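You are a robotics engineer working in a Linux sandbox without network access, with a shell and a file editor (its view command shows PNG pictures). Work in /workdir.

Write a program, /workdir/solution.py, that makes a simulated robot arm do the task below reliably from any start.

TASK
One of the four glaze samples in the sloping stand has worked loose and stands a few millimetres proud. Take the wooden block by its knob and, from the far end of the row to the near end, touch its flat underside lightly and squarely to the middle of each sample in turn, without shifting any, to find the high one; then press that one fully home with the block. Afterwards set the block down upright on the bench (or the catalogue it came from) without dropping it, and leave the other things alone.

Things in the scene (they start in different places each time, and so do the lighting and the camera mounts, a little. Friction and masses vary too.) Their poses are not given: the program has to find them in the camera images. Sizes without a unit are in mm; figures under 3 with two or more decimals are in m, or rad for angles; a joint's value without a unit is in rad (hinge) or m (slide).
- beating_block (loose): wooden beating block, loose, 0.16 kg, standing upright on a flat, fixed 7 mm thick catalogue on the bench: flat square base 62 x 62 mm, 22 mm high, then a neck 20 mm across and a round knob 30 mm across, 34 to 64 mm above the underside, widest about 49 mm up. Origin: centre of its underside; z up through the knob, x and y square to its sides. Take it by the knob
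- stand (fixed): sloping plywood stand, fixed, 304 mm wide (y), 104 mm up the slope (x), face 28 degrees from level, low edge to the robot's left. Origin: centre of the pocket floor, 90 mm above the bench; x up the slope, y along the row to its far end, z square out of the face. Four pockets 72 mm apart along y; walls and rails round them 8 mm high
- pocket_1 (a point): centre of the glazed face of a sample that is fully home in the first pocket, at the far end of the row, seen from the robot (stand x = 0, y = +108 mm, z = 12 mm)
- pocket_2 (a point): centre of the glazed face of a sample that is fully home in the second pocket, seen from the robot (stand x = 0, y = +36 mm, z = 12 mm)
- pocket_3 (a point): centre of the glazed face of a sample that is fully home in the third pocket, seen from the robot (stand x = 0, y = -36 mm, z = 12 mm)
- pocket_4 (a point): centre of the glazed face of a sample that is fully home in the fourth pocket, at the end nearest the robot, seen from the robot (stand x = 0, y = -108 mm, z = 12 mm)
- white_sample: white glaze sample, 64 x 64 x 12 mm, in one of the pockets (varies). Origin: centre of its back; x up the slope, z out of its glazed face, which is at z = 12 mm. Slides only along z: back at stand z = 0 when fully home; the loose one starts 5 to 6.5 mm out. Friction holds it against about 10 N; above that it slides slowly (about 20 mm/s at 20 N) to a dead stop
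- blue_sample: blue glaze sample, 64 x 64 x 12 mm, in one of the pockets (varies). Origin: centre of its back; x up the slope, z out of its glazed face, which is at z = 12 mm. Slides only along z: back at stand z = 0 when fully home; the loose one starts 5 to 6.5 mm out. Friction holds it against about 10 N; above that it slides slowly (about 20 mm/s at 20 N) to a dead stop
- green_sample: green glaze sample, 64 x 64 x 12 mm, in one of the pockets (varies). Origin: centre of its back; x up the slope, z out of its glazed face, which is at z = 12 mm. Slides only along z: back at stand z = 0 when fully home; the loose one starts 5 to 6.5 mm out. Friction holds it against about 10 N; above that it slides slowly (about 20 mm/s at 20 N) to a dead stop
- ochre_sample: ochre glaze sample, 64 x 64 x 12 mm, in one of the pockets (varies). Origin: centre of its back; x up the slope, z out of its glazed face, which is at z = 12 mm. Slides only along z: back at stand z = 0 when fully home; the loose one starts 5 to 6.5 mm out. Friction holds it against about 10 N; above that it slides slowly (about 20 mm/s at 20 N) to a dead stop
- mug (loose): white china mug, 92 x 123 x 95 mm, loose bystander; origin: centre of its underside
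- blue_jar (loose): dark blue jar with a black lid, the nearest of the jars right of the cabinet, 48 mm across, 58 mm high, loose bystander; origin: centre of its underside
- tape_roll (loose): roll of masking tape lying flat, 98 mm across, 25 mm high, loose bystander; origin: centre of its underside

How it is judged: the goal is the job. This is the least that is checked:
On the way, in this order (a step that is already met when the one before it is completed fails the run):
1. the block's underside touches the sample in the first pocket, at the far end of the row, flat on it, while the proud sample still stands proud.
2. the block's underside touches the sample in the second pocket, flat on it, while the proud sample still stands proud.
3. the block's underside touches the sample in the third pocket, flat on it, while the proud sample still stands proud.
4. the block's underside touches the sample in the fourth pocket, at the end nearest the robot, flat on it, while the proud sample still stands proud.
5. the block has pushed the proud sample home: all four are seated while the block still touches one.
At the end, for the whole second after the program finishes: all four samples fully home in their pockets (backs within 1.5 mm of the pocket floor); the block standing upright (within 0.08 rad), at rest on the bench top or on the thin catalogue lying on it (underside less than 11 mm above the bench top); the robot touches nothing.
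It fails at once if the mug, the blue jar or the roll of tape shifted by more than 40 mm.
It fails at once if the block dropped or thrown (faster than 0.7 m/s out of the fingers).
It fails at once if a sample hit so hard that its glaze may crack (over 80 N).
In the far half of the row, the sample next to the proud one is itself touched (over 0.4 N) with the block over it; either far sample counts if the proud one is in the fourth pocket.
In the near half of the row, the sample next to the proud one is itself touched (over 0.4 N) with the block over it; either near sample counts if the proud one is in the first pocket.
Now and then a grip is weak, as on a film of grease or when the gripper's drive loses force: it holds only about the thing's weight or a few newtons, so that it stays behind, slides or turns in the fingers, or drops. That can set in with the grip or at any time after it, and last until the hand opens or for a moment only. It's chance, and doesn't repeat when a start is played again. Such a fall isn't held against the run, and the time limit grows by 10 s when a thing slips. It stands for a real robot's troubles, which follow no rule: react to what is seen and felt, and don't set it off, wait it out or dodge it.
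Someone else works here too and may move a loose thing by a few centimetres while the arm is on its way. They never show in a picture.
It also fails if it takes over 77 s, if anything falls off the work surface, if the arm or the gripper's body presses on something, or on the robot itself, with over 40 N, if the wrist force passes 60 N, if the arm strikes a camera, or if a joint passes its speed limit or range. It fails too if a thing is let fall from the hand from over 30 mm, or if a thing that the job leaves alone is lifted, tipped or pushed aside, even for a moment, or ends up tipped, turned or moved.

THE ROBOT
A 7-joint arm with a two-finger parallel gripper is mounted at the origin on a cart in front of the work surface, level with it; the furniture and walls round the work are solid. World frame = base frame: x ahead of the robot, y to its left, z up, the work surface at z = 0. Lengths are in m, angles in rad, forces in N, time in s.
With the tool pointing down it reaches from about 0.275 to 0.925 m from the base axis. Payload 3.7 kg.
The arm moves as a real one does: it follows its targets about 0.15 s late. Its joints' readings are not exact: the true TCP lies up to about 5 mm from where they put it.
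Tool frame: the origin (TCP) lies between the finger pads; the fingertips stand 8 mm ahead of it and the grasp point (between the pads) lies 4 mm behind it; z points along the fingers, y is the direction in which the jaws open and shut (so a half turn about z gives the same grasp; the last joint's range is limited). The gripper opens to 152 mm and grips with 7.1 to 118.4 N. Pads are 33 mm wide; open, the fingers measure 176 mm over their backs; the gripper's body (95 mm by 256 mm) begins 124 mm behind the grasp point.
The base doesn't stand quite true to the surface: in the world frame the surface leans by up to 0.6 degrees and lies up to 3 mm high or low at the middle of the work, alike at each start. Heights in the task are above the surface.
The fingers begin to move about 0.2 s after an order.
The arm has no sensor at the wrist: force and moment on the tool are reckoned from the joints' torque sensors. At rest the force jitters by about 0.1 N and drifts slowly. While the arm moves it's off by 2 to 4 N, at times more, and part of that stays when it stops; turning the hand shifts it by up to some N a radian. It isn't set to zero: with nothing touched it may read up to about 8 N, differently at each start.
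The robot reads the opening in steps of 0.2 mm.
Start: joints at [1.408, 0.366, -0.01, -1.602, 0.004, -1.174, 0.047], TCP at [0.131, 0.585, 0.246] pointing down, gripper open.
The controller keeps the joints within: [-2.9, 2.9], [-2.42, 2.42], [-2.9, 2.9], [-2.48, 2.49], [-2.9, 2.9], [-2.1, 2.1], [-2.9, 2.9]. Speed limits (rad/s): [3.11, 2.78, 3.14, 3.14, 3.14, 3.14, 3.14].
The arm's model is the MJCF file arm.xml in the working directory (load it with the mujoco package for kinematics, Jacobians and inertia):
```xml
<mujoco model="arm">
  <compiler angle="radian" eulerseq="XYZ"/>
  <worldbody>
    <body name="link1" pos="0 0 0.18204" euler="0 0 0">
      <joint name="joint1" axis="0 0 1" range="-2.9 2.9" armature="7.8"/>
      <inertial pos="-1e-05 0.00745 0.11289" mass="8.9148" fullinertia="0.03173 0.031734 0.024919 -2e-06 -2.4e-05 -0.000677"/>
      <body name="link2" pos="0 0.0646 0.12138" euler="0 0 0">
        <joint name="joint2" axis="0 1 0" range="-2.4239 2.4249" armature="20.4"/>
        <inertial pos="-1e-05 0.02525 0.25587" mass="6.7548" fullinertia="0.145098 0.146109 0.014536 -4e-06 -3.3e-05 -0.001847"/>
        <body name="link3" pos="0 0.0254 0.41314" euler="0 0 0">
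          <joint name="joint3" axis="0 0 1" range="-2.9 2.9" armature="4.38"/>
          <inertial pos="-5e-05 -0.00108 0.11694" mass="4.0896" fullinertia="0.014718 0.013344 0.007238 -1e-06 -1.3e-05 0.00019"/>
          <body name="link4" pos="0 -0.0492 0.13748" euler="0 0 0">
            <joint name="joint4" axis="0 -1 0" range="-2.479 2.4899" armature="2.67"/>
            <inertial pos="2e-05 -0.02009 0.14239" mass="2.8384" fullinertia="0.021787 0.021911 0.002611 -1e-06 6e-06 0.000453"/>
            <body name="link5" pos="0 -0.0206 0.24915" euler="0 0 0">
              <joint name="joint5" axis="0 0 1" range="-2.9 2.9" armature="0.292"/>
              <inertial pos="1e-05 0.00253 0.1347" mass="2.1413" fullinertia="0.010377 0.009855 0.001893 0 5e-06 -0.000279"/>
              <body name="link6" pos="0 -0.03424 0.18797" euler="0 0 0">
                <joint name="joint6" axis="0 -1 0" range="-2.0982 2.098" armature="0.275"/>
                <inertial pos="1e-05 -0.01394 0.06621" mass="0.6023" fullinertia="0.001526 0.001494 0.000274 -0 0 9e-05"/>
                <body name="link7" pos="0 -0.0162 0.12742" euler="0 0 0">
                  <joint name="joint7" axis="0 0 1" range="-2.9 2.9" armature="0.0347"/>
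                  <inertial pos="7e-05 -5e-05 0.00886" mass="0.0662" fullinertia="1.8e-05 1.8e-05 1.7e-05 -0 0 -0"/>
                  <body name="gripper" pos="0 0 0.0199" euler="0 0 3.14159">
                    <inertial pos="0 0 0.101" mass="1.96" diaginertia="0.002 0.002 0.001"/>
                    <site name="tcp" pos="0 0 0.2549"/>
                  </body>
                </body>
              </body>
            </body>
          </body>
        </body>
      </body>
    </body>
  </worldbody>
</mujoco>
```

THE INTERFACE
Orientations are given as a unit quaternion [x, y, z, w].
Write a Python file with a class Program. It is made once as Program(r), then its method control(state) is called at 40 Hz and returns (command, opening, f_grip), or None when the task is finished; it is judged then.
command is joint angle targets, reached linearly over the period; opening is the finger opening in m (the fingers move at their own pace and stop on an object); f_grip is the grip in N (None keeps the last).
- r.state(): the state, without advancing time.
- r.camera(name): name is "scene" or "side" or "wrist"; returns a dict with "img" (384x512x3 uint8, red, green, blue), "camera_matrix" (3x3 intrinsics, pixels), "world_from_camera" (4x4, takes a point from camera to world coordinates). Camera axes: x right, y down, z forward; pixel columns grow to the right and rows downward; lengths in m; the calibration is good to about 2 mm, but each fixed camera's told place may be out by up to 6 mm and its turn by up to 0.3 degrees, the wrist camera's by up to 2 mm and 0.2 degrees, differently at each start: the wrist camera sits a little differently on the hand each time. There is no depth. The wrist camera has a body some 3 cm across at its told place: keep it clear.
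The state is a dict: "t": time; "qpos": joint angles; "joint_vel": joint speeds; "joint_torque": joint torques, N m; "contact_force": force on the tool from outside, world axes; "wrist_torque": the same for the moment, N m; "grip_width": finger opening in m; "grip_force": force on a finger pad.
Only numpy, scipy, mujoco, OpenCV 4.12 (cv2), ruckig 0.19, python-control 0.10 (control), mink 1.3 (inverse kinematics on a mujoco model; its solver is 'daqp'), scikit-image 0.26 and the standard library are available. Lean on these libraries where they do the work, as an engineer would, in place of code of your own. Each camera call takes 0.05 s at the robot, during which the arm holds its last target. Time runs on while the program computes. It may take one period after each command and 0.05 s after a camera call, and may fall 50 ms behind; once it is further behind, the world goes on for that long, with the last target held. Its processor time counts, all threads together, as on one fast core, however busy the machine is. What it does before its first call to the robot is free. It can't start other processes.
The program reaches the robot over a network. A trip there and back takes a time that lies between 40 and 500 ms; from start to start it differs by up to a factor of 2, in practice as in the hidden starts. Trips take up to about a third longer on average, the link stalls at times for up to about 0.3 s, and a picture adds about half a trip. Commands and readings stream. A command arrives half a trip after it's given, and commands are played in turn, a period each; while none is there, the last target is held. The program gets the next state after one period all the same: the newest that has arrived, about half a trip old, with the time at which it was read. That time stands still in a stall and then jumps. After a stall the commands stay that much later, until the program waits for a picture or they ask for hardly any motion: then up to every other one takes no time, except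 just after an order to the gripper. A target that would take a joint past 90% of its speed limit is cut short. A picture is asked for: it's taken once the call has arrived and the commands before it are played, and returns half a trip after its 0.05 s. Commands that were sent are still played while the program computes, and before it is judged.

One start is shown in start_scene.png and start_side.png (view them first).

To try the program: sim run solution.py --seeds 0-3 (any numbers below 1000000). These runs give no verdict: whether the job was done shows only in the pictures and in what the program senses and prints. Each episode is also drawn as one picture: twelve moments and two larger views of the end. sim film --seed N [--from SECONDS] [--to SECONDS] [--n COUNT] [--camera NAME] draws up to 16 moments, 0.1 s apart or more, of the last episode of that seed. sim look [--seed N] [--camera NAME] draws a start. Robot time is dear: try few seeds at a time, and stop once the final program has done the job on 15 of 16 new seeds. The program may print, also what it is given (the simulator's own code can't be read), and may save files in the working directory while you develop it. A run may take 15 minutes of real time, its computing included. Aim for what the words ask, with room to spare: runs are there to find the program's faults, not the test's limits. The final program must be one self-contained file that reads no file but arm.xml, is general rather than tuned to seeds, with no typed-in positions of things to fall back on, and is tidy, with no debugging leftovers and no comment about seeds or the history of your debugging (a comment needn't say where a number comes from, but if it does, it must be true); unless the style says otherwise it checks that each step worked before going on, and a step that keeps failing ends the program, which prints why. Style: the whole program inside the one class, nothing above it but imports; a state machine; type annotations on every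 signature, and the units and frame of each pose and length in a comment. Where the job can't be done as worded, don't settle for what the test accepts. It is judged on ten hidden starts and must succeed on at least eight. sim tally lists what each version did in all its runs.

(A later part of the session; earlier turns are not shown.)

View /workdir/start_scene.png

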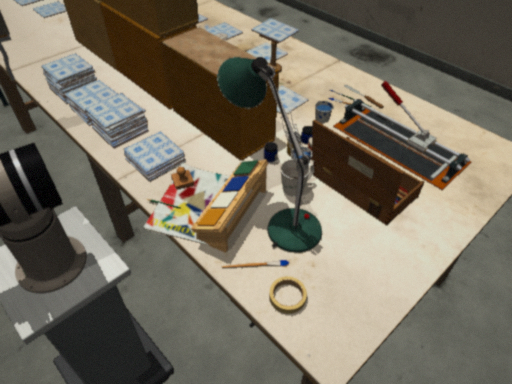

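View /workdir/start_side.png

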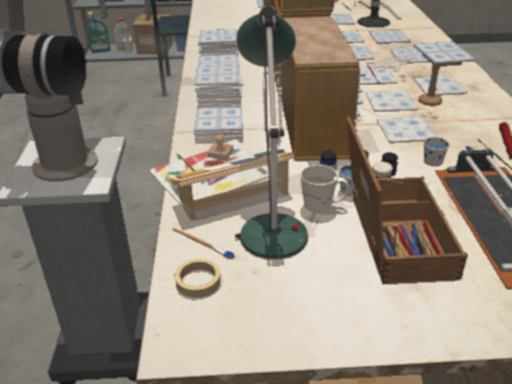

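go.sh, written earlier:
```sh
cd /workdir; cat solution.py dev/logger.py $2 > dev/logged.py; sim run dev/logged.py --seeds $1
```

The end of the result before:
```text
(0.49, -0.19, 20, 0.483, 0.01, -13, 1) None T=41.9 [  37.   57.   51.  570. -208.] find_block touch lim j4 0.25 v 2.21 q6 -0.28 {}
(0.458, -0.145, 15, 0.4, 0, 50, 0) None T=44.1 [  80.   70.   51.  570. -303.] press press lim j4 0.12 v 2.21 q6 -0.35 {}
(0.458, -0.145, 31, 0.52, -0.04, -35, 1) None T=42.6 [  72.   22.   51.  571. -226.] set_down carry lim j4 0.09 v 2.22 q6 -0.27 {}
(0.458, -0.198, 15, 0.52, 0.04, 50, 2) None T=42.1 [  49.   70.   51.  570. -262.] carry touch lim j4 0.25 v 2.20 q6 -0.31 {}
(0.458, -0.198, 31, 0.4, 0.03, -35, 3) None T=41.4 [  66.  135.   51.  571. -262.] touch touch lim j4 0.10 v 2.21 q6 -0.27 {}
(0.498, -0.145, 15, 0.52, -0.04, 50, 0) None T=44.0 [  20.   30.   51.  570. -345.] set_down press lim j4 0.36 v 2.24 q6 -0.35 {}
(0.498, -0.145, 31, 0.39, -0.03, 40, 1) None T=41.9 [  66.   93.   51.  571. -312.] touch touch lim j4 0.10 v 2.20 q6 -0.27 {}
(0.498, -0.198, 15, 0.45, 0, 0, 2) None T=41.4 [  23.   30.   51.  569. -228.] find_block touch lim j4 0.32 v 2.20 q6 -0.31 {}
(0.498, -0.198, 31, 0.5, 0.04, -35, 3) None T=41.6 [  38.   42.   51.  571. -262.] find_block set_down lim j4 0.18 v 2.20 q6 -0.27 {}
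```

```bash
cd /workdir; bash dev/go.sh 1; python -c "import matplotlib; print('mpl')"
```

```text
seed 1: stopped at 1.31 s: the force at the wrist passed 60 N (1.31 s, 0.05 s of it while the program computed)
  peaks (forces smoothed over 0.04 s; joint_speed as a share of its limit): {'wrist_N': 78.96, 'joint_speed': 0.28}
seed 1 drawn, picture: /workdir/pics/film_3_1.png
1 run
mpl
```

```bash
cd /workdir; sim film --seed 1 --from 0.4 --to 1.31 --n 6; cd dev; python -c "
from fake import *
p=Program(R());S=Program.pose((.49,-.19,.1006),'ZY',(np.radians(-72),-Program.SLOPE))@Program.pose((0,0,-.012));p.stand=S;p.reading['contact_force']=np.zeros(3)
g=p.view_stand()
for i in range(90):
  next(g)
  if i%8==0: T=fk(p.target.q);print(i,T[:3,3],T[:3,2],T[:3,1],dd.xpos[6])
"
```

View /workdir/pics/film_3_1.png

```text
picture: /workdir/pics/part_0_1.png
0 [0.1312 0.5852 0.2465] [-0.0002 -0.0004 -1.    ] [ 0.9757 -0.2189 -0.0001] [0.1153 0.5882 0.6487]
8 [0.1463 0.5749 0.2332] [-0.0063 -0.0176 -0.9998] [ 0.9703 -0.2417 -0.0019] [0.133  0.5855 0.6354]
16 [0.1987 0.5322 0.1886] [-0.0276 -0.0745 -0.9968] [ 0.9452 -0.3265 -0.0018] [0.1948 0.5682 0.5895]
24 [0.2591 0.4675 0.1417] [-0.0488 -0.1346 -0.9897] [ 0.9004 -0.4349  0.0147] [0.2653 0.5307 0.5392]
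32 [0.3114 0.3942 0.1074] [-0.0586 -0.1845 -0.9811] [ 0.8418 -0.5374  0.0508] [0.3238 0.4801 0.5005]
40 [0.3556 0.315  0.0867] [-0.0536 -0.23   -0.9717] [ 0.7706 -0.6283  0.1062] [0.3688 0.4211 0.4747]
48 [0.3915 0.2325 0.08  ] [-0.0325 -0.2774 -0.9602] [ 0.6885 -0.7026  0.1797] [0.3994 0.3589 0.4622]
56 [0.419  0.1493 0.088 ] [ 0.0041 -0.3323 -0.9432] [ 0.5971 -0.7558  0.2688] [0.4157 0.2981 0.462 ]
64 [0.4381 0.0682 0.1105] [ 0.0533 -0.3984 -0.9157] [ 0.4981 -0.7841  0.3702] [0.4184 0.2433 0.4725]
72 [ 0.4485 -0.0078  0.1474] [ 0.1111 -0.477  -0.8718] [ 0.3932 -0.7846  0.4794] [0.4089 0.1978 0.4912]
80 [ 0.4503 -0.0717  0.1941] [ 0.1682 -0.5603 -0.811 ] [ 0.2909 -0.7579  0.584 ] [0.3905 0.166  0.5135]
88 [ 0.4484 -0.0987  0.22  ] [ 0.1949 -0.602  -0.7744] [ 0.2415 -0.7358  0.6327] [0.3791 0.155  0.5248]
```

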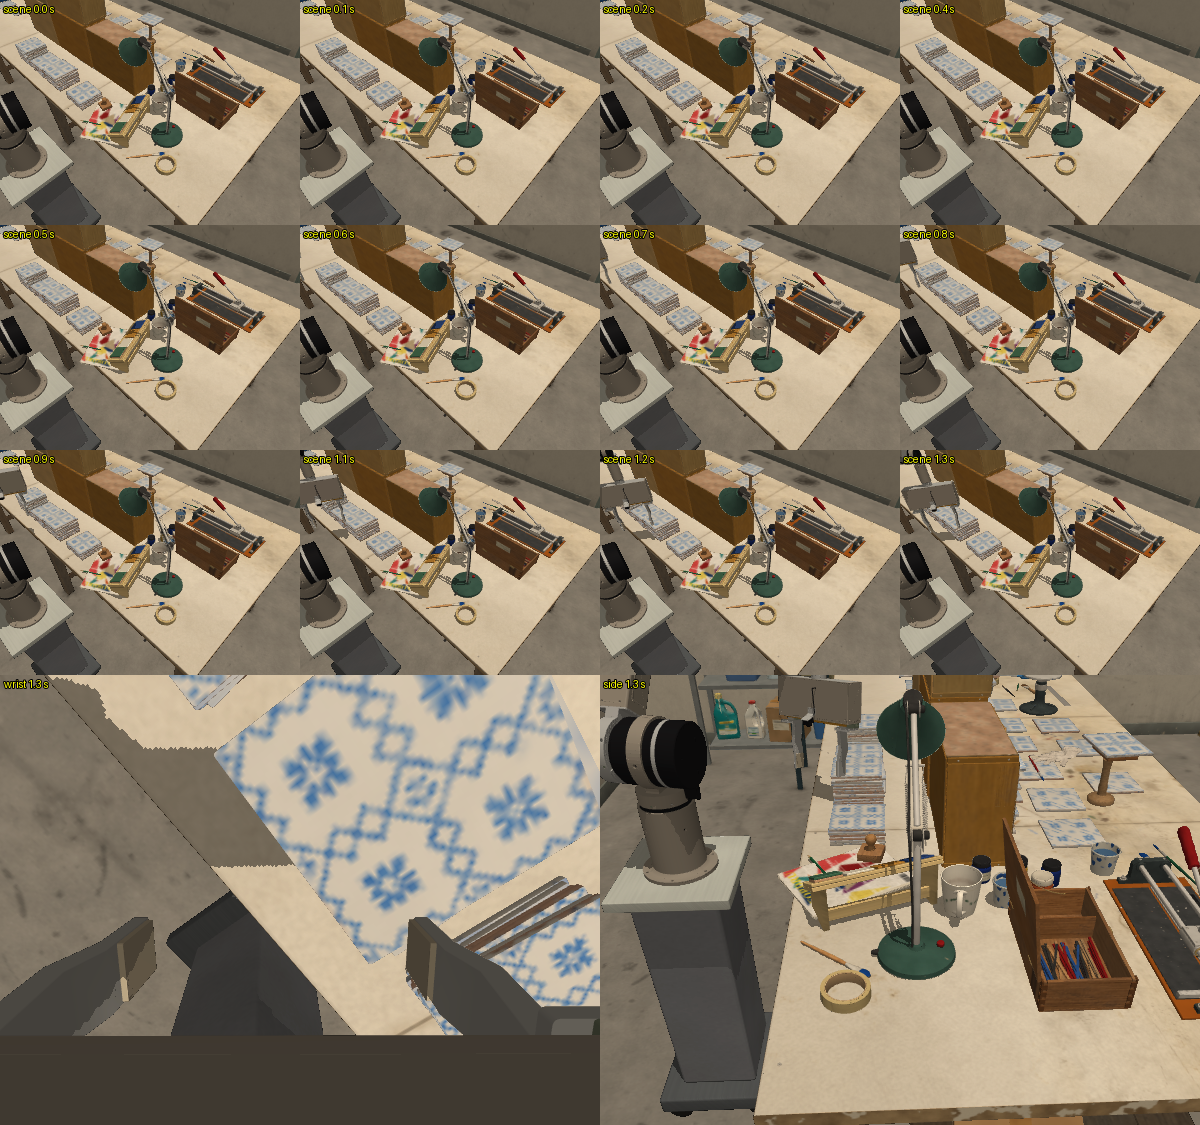

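```bash
cd /workdir; python - <<'E'
s=open('solution.py').read()
a=s.index("    def swing_to(");b=s.index("    def move(")
s=s[:a]+'''    def swing_to(self, goal: np.ndarray) -> Generator[None, None, bool]:
        """Go straight to a distant tool pose, bringing the elbow out to the left on the way."""
        start, path = self.commanded(), [self.target.q]
        end = mink.Configuration(self.model, self.ELBOW_OUT)
        self.solve(end, goal, rounds=12)
        for share in np.linspace(0.1, 1.0, 10):
            joints = mink.Configuration(self.model, path[0] + share * (end.q - path[0]))
            between = self.nudged(start, share * self.step_between(start, goal))
            self.solve(joints, between, rounds=3, elbow_out=False)
            path.append(joints.q)
        least = 0.01 + self.apart(start, goal)[0] / 0.4 / 10  # s
        return (yield from self.follow(np.array(path), least, np.inf))

'''+s[b:]
a=s.index("    def solve(");b=s.index("    def follow(")
s=s[:a]+'''    def solve(self, joints: mink.Configuration, goal: np.ndarray, rounds: int = 2,
              elbow_out: bool = True) -> None:
        """Step `joints` towards a tool pose."""
        self.tool_task.set_target(mink.SE3.from_matrix(goal))
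        tasks = [self.tool_task, self.elbow_task] if elbow_out else [self.tool_task]
        for _ in range(rounds):
            step = mink.solve_ik(joints, tasks, 1.0, "daqp", damping=1e-7, limits=self.limits)
            joints.integrate_inplace(step, 0.3 / max(np.abs(step).max(), 0.3))

'''+s[b:]
open('solution.py','w').write(s)
s=open('dev/fake.py').read()
if 'def low' not in s:
  s=s.replace("def run(","""G=np.mgrid[-1:1:3j,0:1:2j,0:1:8j].reshape(3,-1).T
def bd(P,lo,hi):
    d=np.maximum(np.array(lo)-P,P-np.array(hi));return (np.linalg.norm(d.clip(0),axis=1)+d.max(1).clip(None,0)).min()
def low(T,w,S,hold):
    f=np.vstack([G*[.017,.012,-.05]+[0,w/2,.008],G*[.017,.02,-.09]+[0,w/2+.004,-.04]]);P=np.vstack([f,f*[1,-1,1],body,[[-.08,0,-.11]]])@T[:3,:3].T+T[:3,3]
    if hold is not None: B=T@hold;P=np.vstack([P,(G*[.031,.062,.022]-[0,.031,0])@B[:3,:3].T+B[:3,3]])
    return min(bd(P,[.372,.075,0],[.528,.235,.06]),bd(P,[.37,.3,0],[.53,.9,.115])),bd((P-S[:3,3])@S[:3,:3],[-.052,-.152,-.03],[.052,.152,.008])
def run(""").replace("T[2,3],dd.xpos[4,2],-dd.xpos[4,0]","*low(T,w,S,p.hold if p.holding else None),T[2,3]").replace("out[o[:,0].argmin()][5],out[o[:,1].argmin()][5]","*[out[o[:,j].argmin()][5] for j in range(4)]")
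open('dev/fake.py','w').write(s)
E
python dev/fake.py | tail -9
```

```text
(0.49, -0.19, 20, 0.483, 0.01, -13, 1) None T=42.0 [37. 57. 25.  1. 51.] find_block touch withdraw press lim j4 0.25 v 2.21 q6 -0.28 {}
(0.458, -0.145, 15, 0.4, 0, 50, 0) None T=44.1 [80. 70. 31.  1. 51.] press press set_down press lim j4 0.12 v 2.21 q6 -0.35 {}
(0.458, -0.145, 31, 0.52, -0.04, -35, 1) None T=42.9 [ 72.  22.  63. -19.  51.] carry set_down withdraw carry lim j4 0.09 v 2.22 q6 -0.27 {}
(0.458, -0.198, 15, 0.52, 0.04, 50, 2) None T=42.2 [49. 70. -9.  1. 51.] set_down touch grasp press lim j4 0.25 v 2.20 q6 -0.31 {}
(0.458, -0.198, 31, 0.4, 0.03, -35, 3) None T=41.6 [ 66. 135.   2.   1.  51.] touch touch grasp press lim j4 0.10 v 2.21 q6 -0.27 {}
(0.498, -0.145, 15, 0.52, -0.04, 50, 0) None T=44.1 [20. 30. 71.  1. 51.] carry press grasp press lim j4 0.36 v 2.24 q6 -0.35 {}
(0.498, -0.145, 31, 0.39, -0.03, 40, 1) None T=42.1 [66. 93. 61.  1. 51.] touch touch set_down press lim j4 0.10 v 2.20 q6 -0.27 {}
(0.498, -0.198, 15, 0.45, 0, 0, 2) None T=41.5 [23. 30. 29.  1. 51.] find_block touch withdraw press lim j4 0.32 v 2.20 q6 -0.31 {}
(0.498, -0.198, 31, 0.5, 0.04, -35, 3) None T=41.9 [38. 42. -8.  1. 51.] find_block carry grasp press lim j4 0.18 v 2.20 q6 -0.27 {}
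```

```bash
cd /workdir; bash dev/go.sh 1; cat > dev/plot.py <<'E'
from tv import *
import matplotlib;matplotlib.use('Agg');import matplotlib.pyplot as plt
f=f'dev/logs/{sys.argv[1]}.pkl' if len(sys.argv)>1 else max(glob.glob('dev/logs/*.pkl'),key=os.path.getmtime)
D=pickle.load(open(f,'rb'));L=D['L'];S=D['stand'];Si=np.linalg.inv(S)
t=np.array([l[0]['t'] for l in L]);F=np.array([l[0]['contact_force'] for l in L])@S[:3,:3]
z=[(Si@fk(l[0]['qpos'])@l[3])[2,3]*1e3 for l in L];zc=[(Si@fk(l[1])@l[3])[2,3]*1e3 for l in L]
fig,a=plt.subplots(4,1,figsize=(19,12),sharex=True,height_ratios=[3,3,1,1]);a[0].plot(t,F,lw=.7);a[1].plot(t,z,t,zc,lw=.7);a[1].set_ylim(0,35);a[2].plot(t,[l[0]['grip_force'] for l in L]);a[2].plot(t[1:],np.diff(t)*100);a[3].plot(t,[l[0]['grip_width']*1e3 for l in L]);a[3].set_ylim(24,34)
for x in a:x.grid()
plt.tight_layout();plt.savefig('/tmp/p.png')
I=[]
for v in D['V']:
    if v['name']!='wrist':continue
    k=2;im=cv2.resize(v['img'][90:310,130:350,::-1],None,fx=k,fy=k,interpolation=cv2.INTER_CUBIC)
    for B,g in v['fits']:
        for part in p.block_outline(v,B)[::2]: cv2.polylines(im,[cv2.convexHull((((part-[130,90]+.5)*k-.5)*16).astype(np.int32))],True,(0,255,0),1,cv2.LINE_AA,4)
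        H=np.linalg.inv(fk(v['st']['qpos']))@B
        print('%.1f'%v['st']['t'],v['state'],'%.2f'%g,(p.step_between(np.eye(4),np.linalg.inv(v['held_view'] if v['holding'] else v['hold'])@H)*[1e3,1e3,1e3,57,57,57]).round(1) if v['st']['grip_width']<.04 else sh(B))
    cv2.putText(im,'%.1f %s'%(v['st']['t'],v['state']),(5,430),0,.6,(255,255,255),1);I.append(im)
I=I[:24];I+=[I[0]*0]*(-len(I)%4);cv2.imwrite('/tmp/a.png',np.vstack([np.hstack(I[i:i+4]) for i in range(0,len(I),4)]))
E
python dev/plot.py
```

View /tmp/p.png

View /tmp/a.png

```text
seed 1: stopped at 77.00 s: out of time (77.0 s, 0.28 s of it while the program computed)
  peaks (forces smoothed over 0.04 s; joint_speed as a share of its limit): {'wrist_N': 13.44, 'joint_speed': 0.7}
  printed:
    31.6 s: the block slipped in the fingers
    50.6 s: the block slipped in the fingers
    69.6 s: the block slipped in the fingers
    18870227 survey@0.0 view_stand@0.0 find_block@3.3 grasp@5.3 carry@9.5 touch@11.5 set_down@31.6 withdraw@37.1 find_block@38.0 grasp@38.8 carry@42.7 touch@44.9 set_down@50.6 withdraw@56.1 find_block@57.0 grasp@57.8 carry@61.7 touch@64.0 set_down@69.6
seed 1 drawn, picture: /workdir/pics/film_4_1.png
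1 run
5.5 find_block 0.84 [483.9   9.4   5.5 -12.9   0.   -0. ]
6.8 grasp 0.92 [483.5   9.5   4.8 -13.1   0.   -0. ]
8.7 grasp 0.95 [-0.3  0.5 -1.7  0.   0.   0.2]
9.7 grasp 0.99 [-0.1 -0.4 -0.8 -0.5  0.2 -0. ]
12.8 touch 0.99 [-0.5  0.3 -0.1  0.3  0.6  0. ]
18.5 touch 0.98 [-1.1 -0.1 -0.5 -0.1  1.2  0.6]
20.1 touch 0.94 [ 1.3  0.6  1.6  0.6 -1.5  1.2]
24.8 touch 0.96 [-2.   0.  -1.7  0.1  2.4  0. ]
27.2 touch 0.99 [-0.8  0.3 -0.2  0.4  0.9  0.1]
31.7 touch 0.95 [-0.7 -3.7 -1.9 -4.1  0.8 -0.5]
38.9 find_block 0.81 [485.3   9.4   5.4 -12.6  -0.    0. ]
40.0 grasp 0.92 [484.9   9.6   4.6 -12.6  -0.    0. ]
41.8 grasp 0.94 [-0.4  0.5 -1.8  0.   0.   0. ]
42.8 grasp 0.98 [-0.1 -0.3 -0.9 -0.3  0.1 -0. ]
46.2 touch 0.97 [-0.6 -0.5  0.3 -0.5  0.7 -0.2]
50.8 touch 0.95 [-0.7 -3.6 -1.9 -4.   0.8 -0.4]
57.9 find_block 0.81 [486.7   9.4   5.5 -12.3  -0.    0. ]
58.9 grasp 0.90 [486.3   9.6   4.6 -12.4  -0.    0. ]
60.8 grasp 0.95 [-0.4  0.5 -1.8  0.   0.  -0. ]
61.9 grasp 0.98 [-0.1 -0.3 -0.9 -0.3  0.1  0. ]
65.3 touch 0.96 [-0.7 -0.4  0.3 -0.5  0.7 -0.1]
69.8 touch 0.95 [-0.7 -3.5 -2.  -3.9  0.8 -0.4]
```

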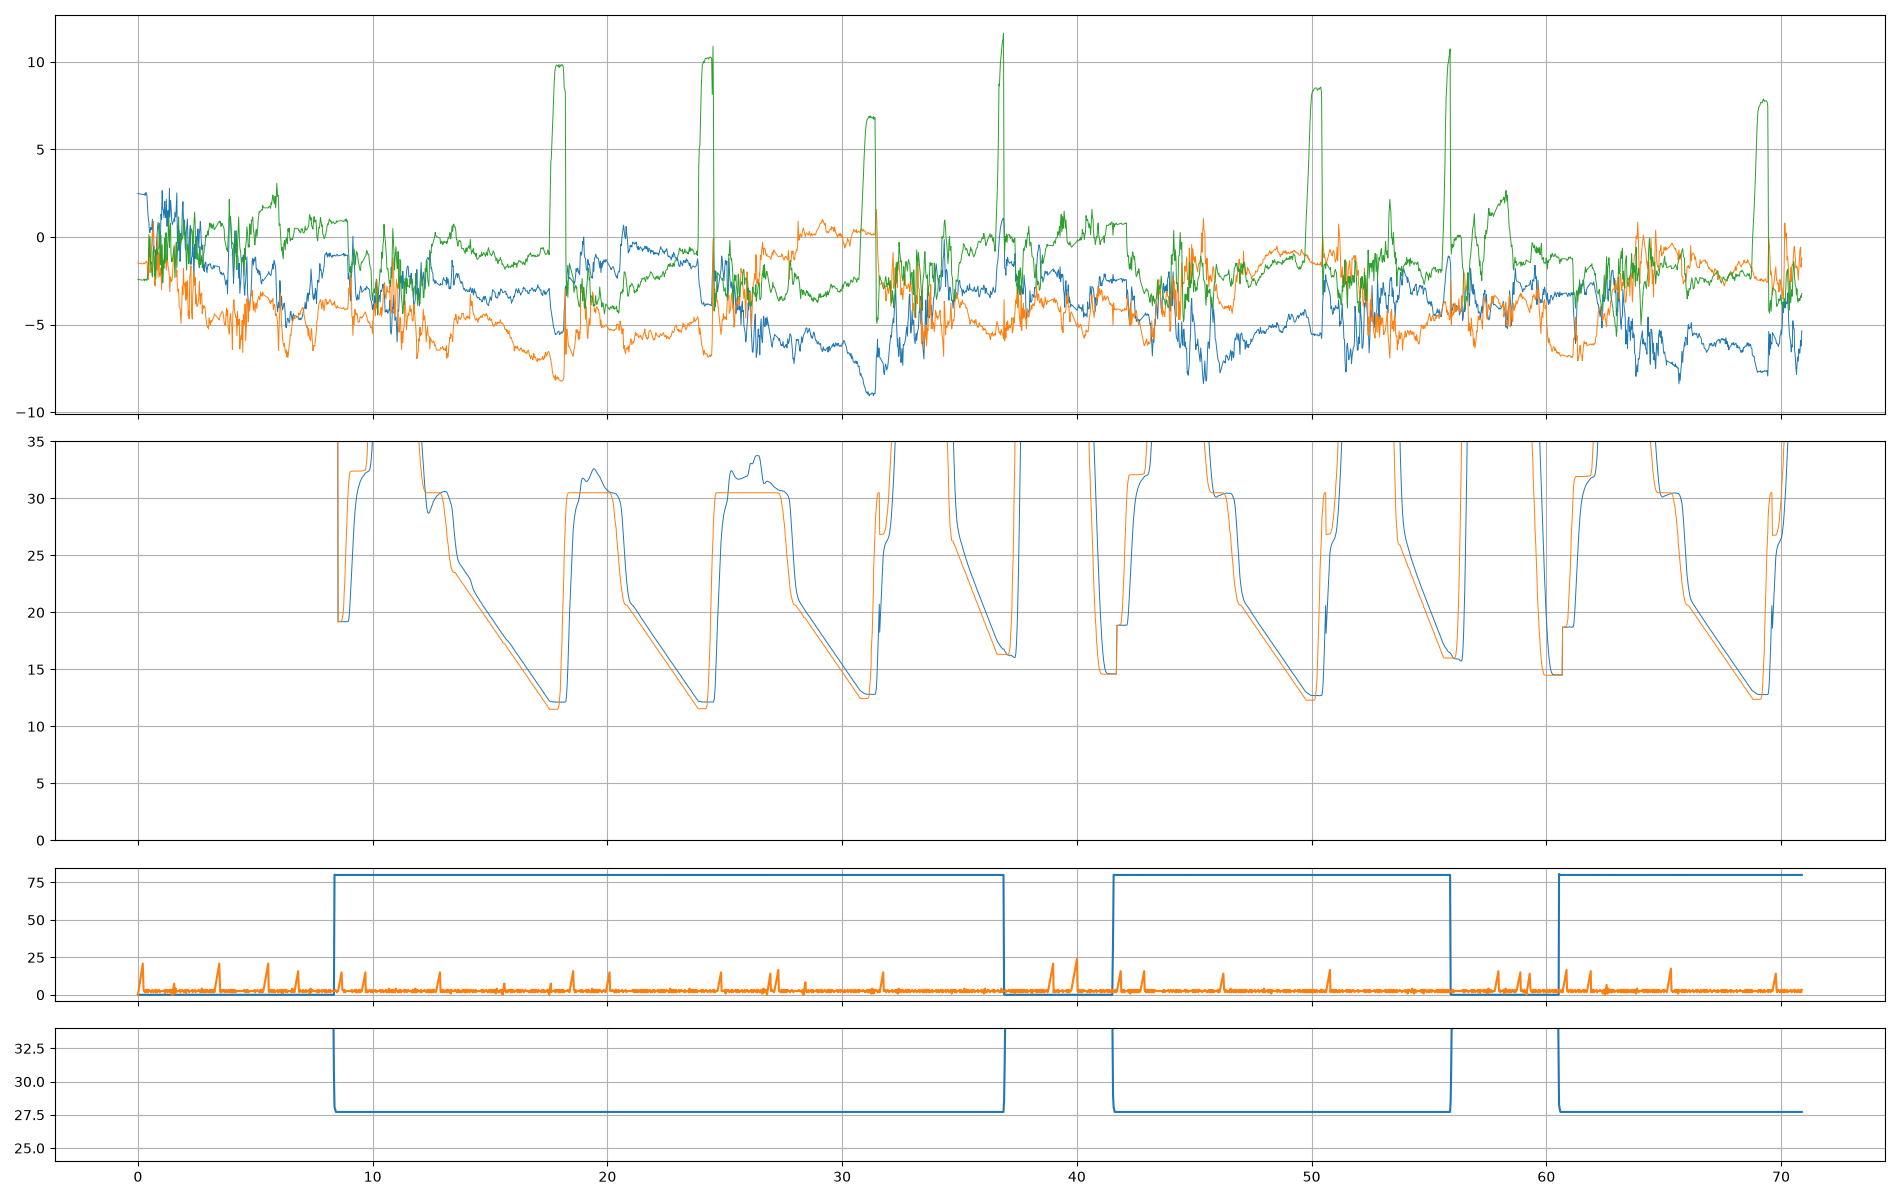

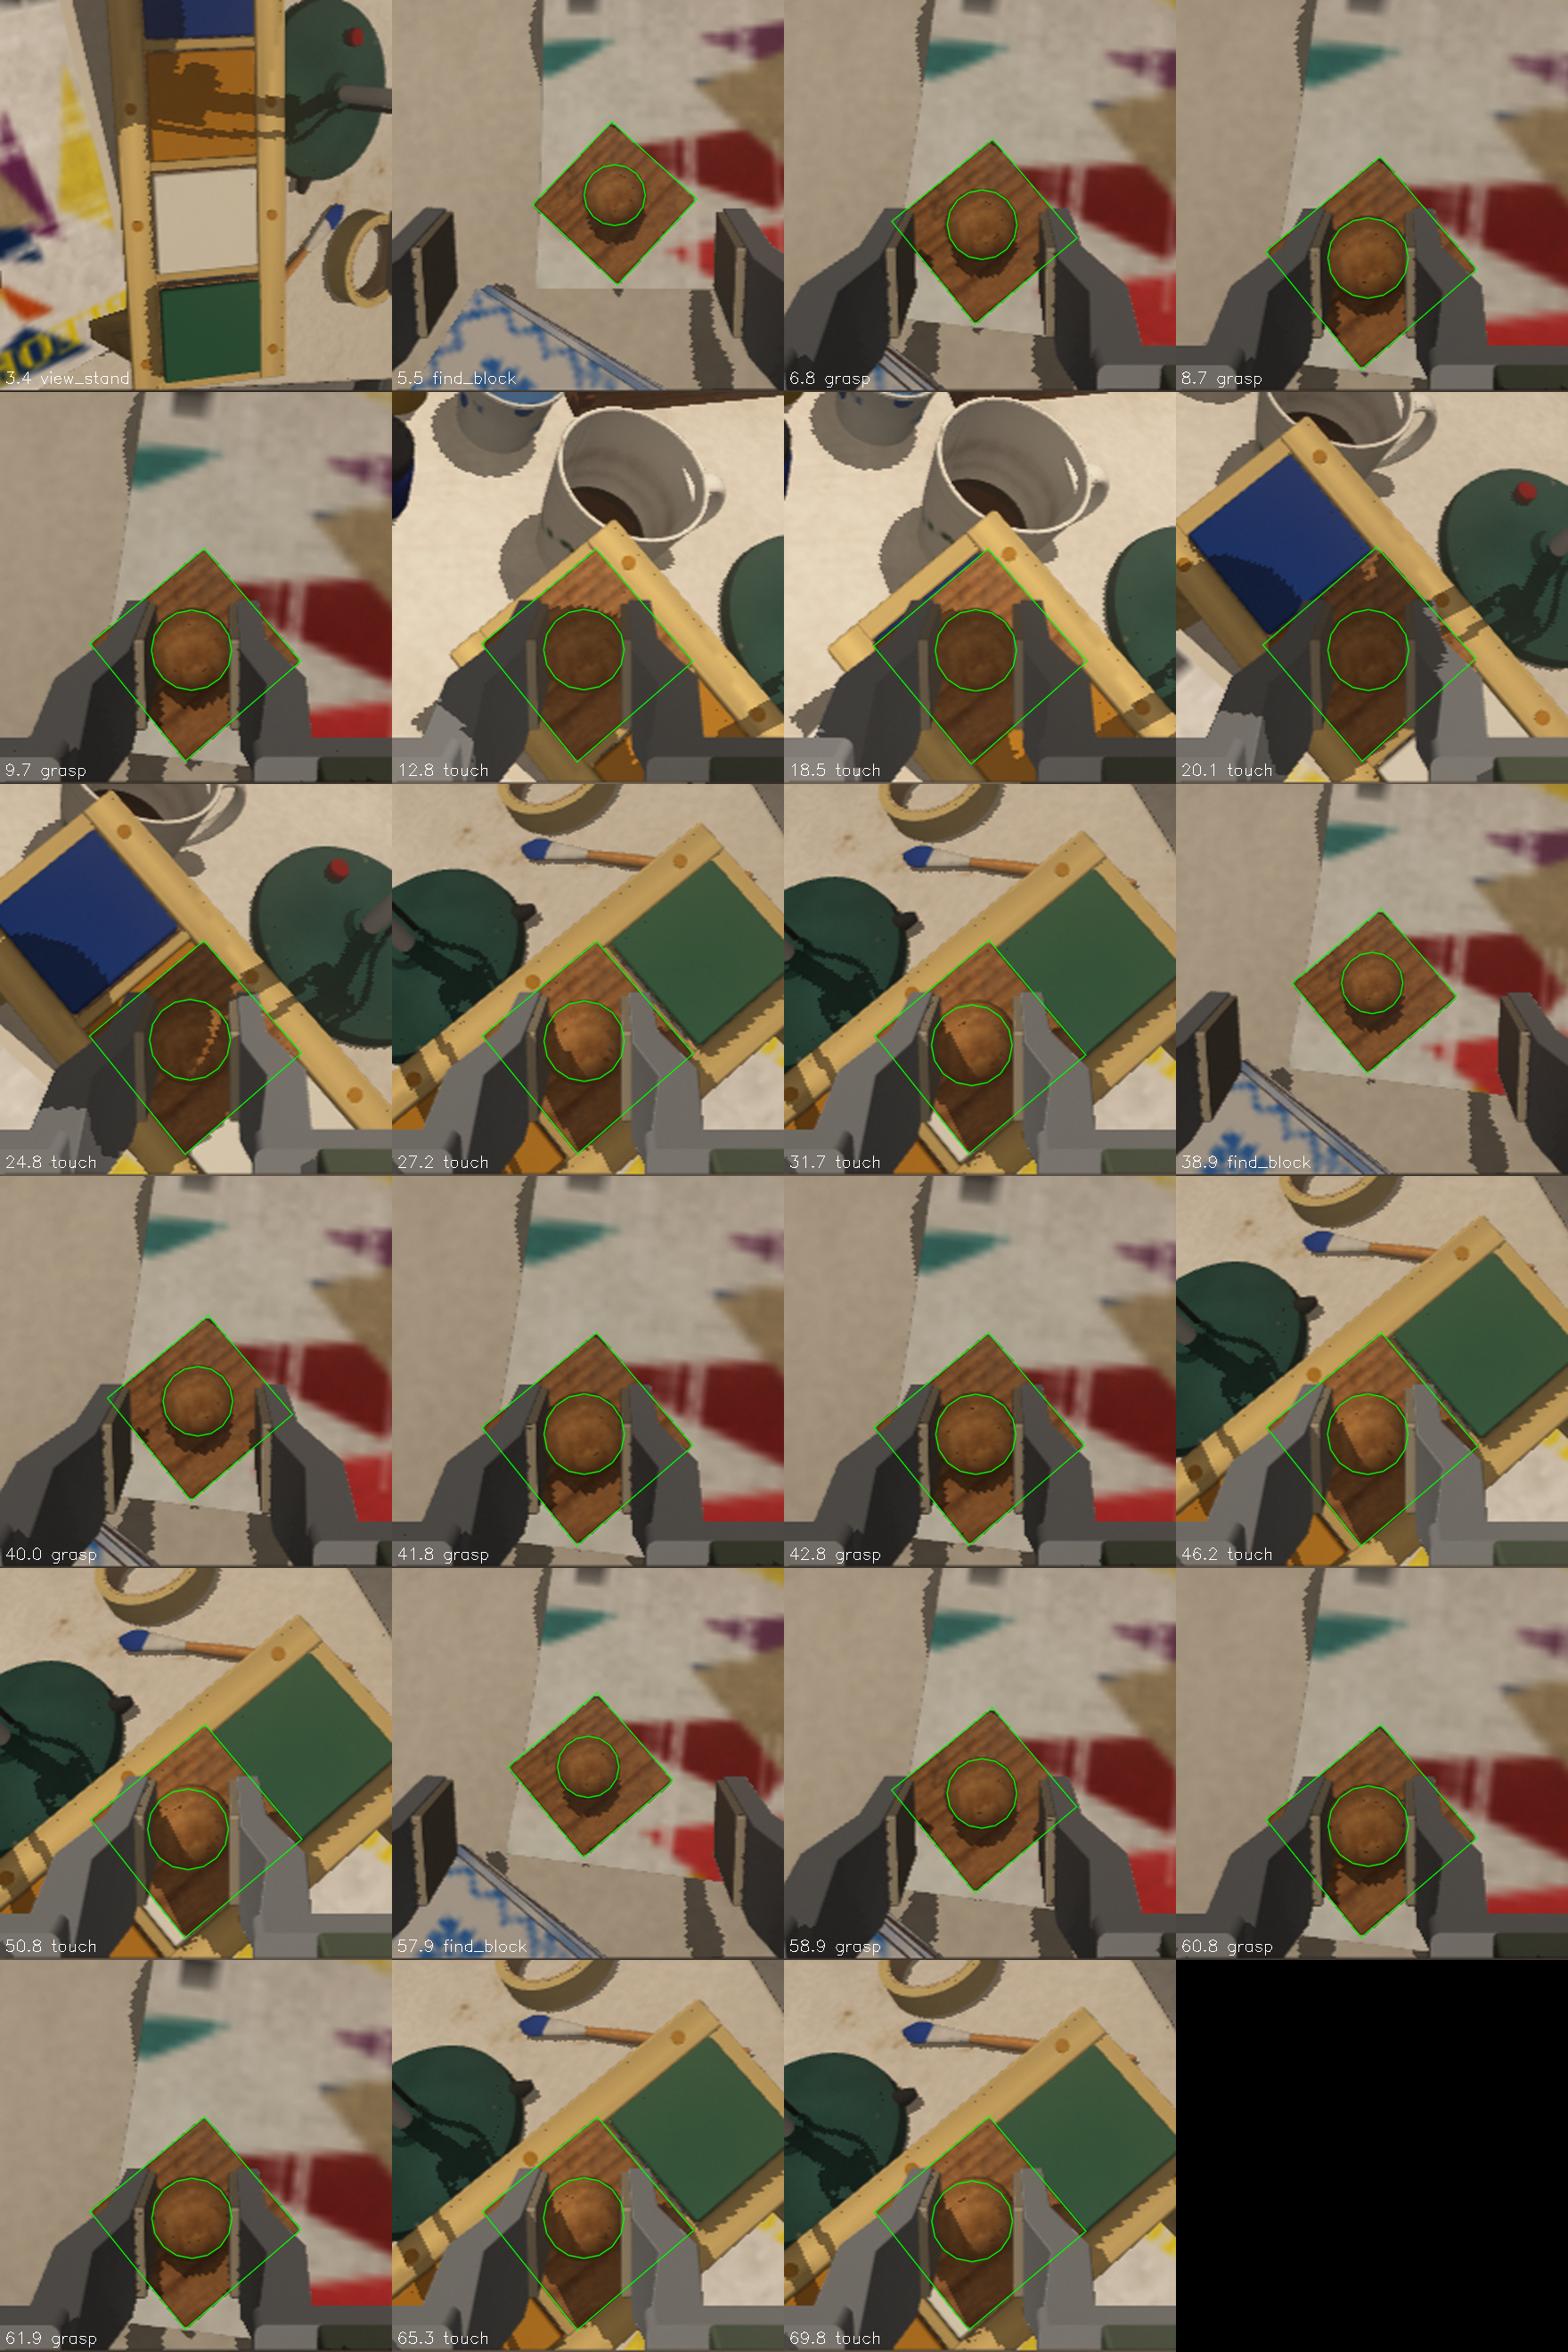

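```bash
cd /workdir; python - <<'E'
s=open('solution.py').read()
def rep(a,b):
    global s
    assert a in s,a
    s=s.replace(a,b)
rep('''            now = self.robot.state()
            self.sensed.update(now["qpos"])
            view["tool"] = self.tool()
''','''            view["tool"] = view["world_from_camera"] @ np.linalg.inv(self.mount)
            pad = (0.0, self.robot.state()["grip_width"] / 2, 0.0)  # m, tool frame
''')
rep('''+ (0, now["grip_width"] / 2, 0)''','+ pad')
rep('''        self.target.update(self.reading["qpos"])
        self.states''','''        self.target.update(self.reading["qpos"])
        # Pose of the wrist camera, tool frame; taken now, while the arm is at rest.
        self.mount = np.linalg.inv(self.commanded()) @ r.camera("wrist")["world_from_camera"]
        self.states''')
rep('''        self.stale = 0  # periods since the last new reading
''','''        self.backlog = 0  # grows while the link stalls, and runs down as the commands catch up
''')
rep('''        self.stale = self.stale + 1 if state["t"] <= self.reading["t"] else 0
''','''        self.backlog = max(0, self.backlog + (1 if state["t"] <= self.reading["t"] else -1))
''')
a=s.index("    def feel(");b=s.index("    # ------------------------------------------------------------------ vision")
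s=s[:a]+'''    def feel(self, normal: np.ndarray, reach: float, speed: float) -> Generator[None, None, bool]:
        """Creep up to `reach` (m) against a surface's `normal` (world) and rest lightly on it.

        The force reading wanders, so contact is a rise over its own recent level, and it has to
        last. `speed` is in m/s.
        """
        start, depth = self.commanded(), 0.0
        recent: deque = deque(maxlen=24)  # N, readings along the normal before contact
        resting: list[float] = []  # N, contact forces since
        while depth < reach and self.knob_in_fingers():
            if self.backlog < 2:
                force = self.reading["contact_force"] @ normal
                if resting:
                    resting.append(force - np.median(recent))
                    depth += 0.08 * (self.TOUCH_FORCE - resting[-1]) / self.STIFFNESS
                else:
                    recent.append(force)
                    depth += speed * self.PERIOD
                    if force - np.median(recent) > self.FIRST_CONTACT:
                        resting.append(self.FIRST_CONTACT)
                        depth -= speed * self.LAG
                if len(resting) == 20:
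                    if np.mean(resting[-8:]) > 0.7 * self.TOUCH_FORCE:
                        return True
                    resting.clear()
                self.solve(self.target, self.pose(-depth * normal) @ start)
            yield
        return False

    def push(self, normal: np.ndarray) -> Generator[None, None, bool]:
        """Lean against `normal` (world) with the pressing force; True once nothing gives."""
        yield from self.settle()
        start, depth = self.commanded(), 0.0
        zero, end = self.reading["contact_force"] @ normal, self.reading["t"] + 8.0
        loaded: deque = deque(maxlen=20)  # m, stand z of the underside while under full load
        while self.reading["t"] < end and depth < 0.015 and self.knob_in_fingers():
            if self.backlog < 2:
                force = self.reading["contact_force"] @ normal - zero
                loaded.append(self.underside_height())
                if force < 0.85 * self.PRESS_FORCE:
                    loaded.clear()
                if len(loaded) == loaded.maxlen and np.ptp(loaded) < 0.0004:
                    return True
                depth += np.clip(1 - force / self.PRESS_FORCE, -1, 1) * 0.006 * self.PERIOD
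                self.solve(self.target, self.pose(-depth * normal) @ start)
            yield
        return False

'''+s[b:]
rep('''    TOUCH_SPEED = 0.003  # m/s
    TOUCH_FORCE = 2.5  # N''','''    STIFFNESS = 18e3  # N/m, of the arm at the tool
    LAG = 0.15  # s, of the arm behind its targets
    TOUCH_SPEED = 0.0018  # m/s
    FIRST_CONTACT = 1.8  # N
    TOUCH_FORCE = 3.5  # N''')
rep("0.022, self.TOUCH_SPEED, self.TOUCH_FORCE)\n        yield from self.wait(0.3)\n","start - self.FACE_Z + 0.006, self.TOUCH_SPEED)\n")
rep("0.025, 0.006, 4.0)","0.025, 0.005)")
rep("return min(self.heights, default=self.FACE_Z) + self.PROUD_MAX","return min([self.FACE_Z + 0.003] + self.heights) + self.PROUD_MAX")
rep("self.highest_face() + (0.002 if self.heights else 0.005)","self.highest_face() + 0.002")
rep("- 2 * self.KNOB_RADIUS) < 0.004","- 2 * self.KNOB_RADIUS) < 0.006")
open('solution.py','w').write(s)
s=open('dev/logger.py').read()
rep("    def control(",'''    def feel(s, n, *a):
        i=len(s.L); o=yield from super().feel(n,*a); F=np.array([l[0]['contact_force']@n for l in s.L[i:]] or [0]); b=np.median(F[-50:-22]) if len(F)>24 else F[0]
        s.tr.append('[%s pk%.1f end%.1f %.1fs]'%(o,F[-30:].max()-b,F[-1]-b,len(F)/40)); return o
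    def control(''')
rep("len(s.L)==2700","len(s.L)==2650")
open('dev/logger.py','w').write(s)
E
bash dev/go.sh 1-3; python dev/plot.py
```

View /tmp/p.png

```text
seed 1: ran (56.75 s, 0.28 s of it while the program computed)
  peaks (forces smoothed over 0.04 s; joint_speed as a share of its limit): {'wrist_N': 27.32, 'joint_speed': 0.7}
  printed:
    Faces at stand z [12.1 12.1 12.9 19.6] mm
    Pressed the sample in pocket 4 in by 6.9 mm
    Job done.
    18994225 survey@0.1 view_stand@0.1 find_block@3.4 grasp@5.5 carry@9.6 touch@11.6 [True pk5.0 end4.8 7.1s] [True pk7.5 end7.3 5.6s] [True pk3.8 end3.6 4.9s] [True pk3.9 end3.7 1.1s] press@42.2 set_down@47.7 [True pk7.9 end7.5 2.3s] withdraw@53.7 done@55.2
seed 2: ran (57.96 s, 0.24 s of it while the program computed)
  peaks (forces smoothed over 0.04 s; joint_speed as a share of its limit): {'wrist_N': 31.37, 'joint_speed': 0.7}; upsets: ['beating_block was moved 19 mm at 4.2 s']
  printed:
    Faces at stand z [13.9 13.7 14.5 20.6] mm
    Pressed the sample in pocket 4 in by 6.8 mm
    Job done.
    18994209 survey@0.2 view_stand@0.2 find_block@3.4 grasp@5.4 carry@9.6 touch@11.5 [True pk5.6 end5.4 6.4s] [True pk6.6 end6.4 6.0s] [True pk4.4 end4.3 5.3s] [True pk4.5 end4.4 1.4s] press@42.7 set_down@48.5 [True pk11.4 end10.6 2.3s] withdraw@54.9 done@56.3
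seed 3: stopped at 77.00 s: out of time (77.0 s, 0.21 s of it while the program computed)
  peaks (forces smoothed over 0.04 s; joint_speed as a share of its limit): {'wrist_N': 7.49, 'joint_speed': 0.7}; upsets: ['beating_block was moved 25 mm at 2.1 s']
  printed:
    31.0 s: the block slipped in the fingers
    46.1 s: the block slipped in the fingers
    18994144 survey@0.1 view_stand@0.1 find_block@4.0 grasp@5.9 carry@10.1 touch@11.9 [True pk5.1 end4.8 4.3s] [True pk6.1 end5.9 7.0s] set_down@31.0 [True pk8.4 end8.4 1.5s] withdraw@36.5 find_block@37.4 grasp@38.3 carry@42.4 touch@45.0 set_down@46.1 [True pk8.0 end7.9 1.5s] withdraw@51.6 find_block@52.5 grasp@53.3 carry@57.4 touch@60.2 [True pk3.5 end3.4 5.0s]
    Faces at stand z [17.6 12.1 12.8 12.8] mm
seed 1 drawn, picture: /workdir/pics/film_7_1.png
seed 2 drawn, picture: /workdir/pics/film_7_2.png
seed 3 drawn, picture: /workdir/pics/film_7_3.png
3 run
Traceback (most recent call last):
  File "/workdir/dev/plot.py", line 1, in <module>
    from tv import *
  File "/workdir/dev/tv.py", line 9, in <module>
    r=R();p=Program(r)
            ~~~~~~~^^^
  File "/workdir/solution.py", line 102, in __init__
    self.mount = np.linalg.inv(self.commanded()) @ r.camera("wrist")["world_from_camera"]
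                                                   ~~~~~~~~^^^^^^^^^
  File "/workdir/dev/tv.py", line 8, in camera
    def camera(s,n): return s.c
                            ^^^
AttributeError: 'R' object has no attribute 'c'
```

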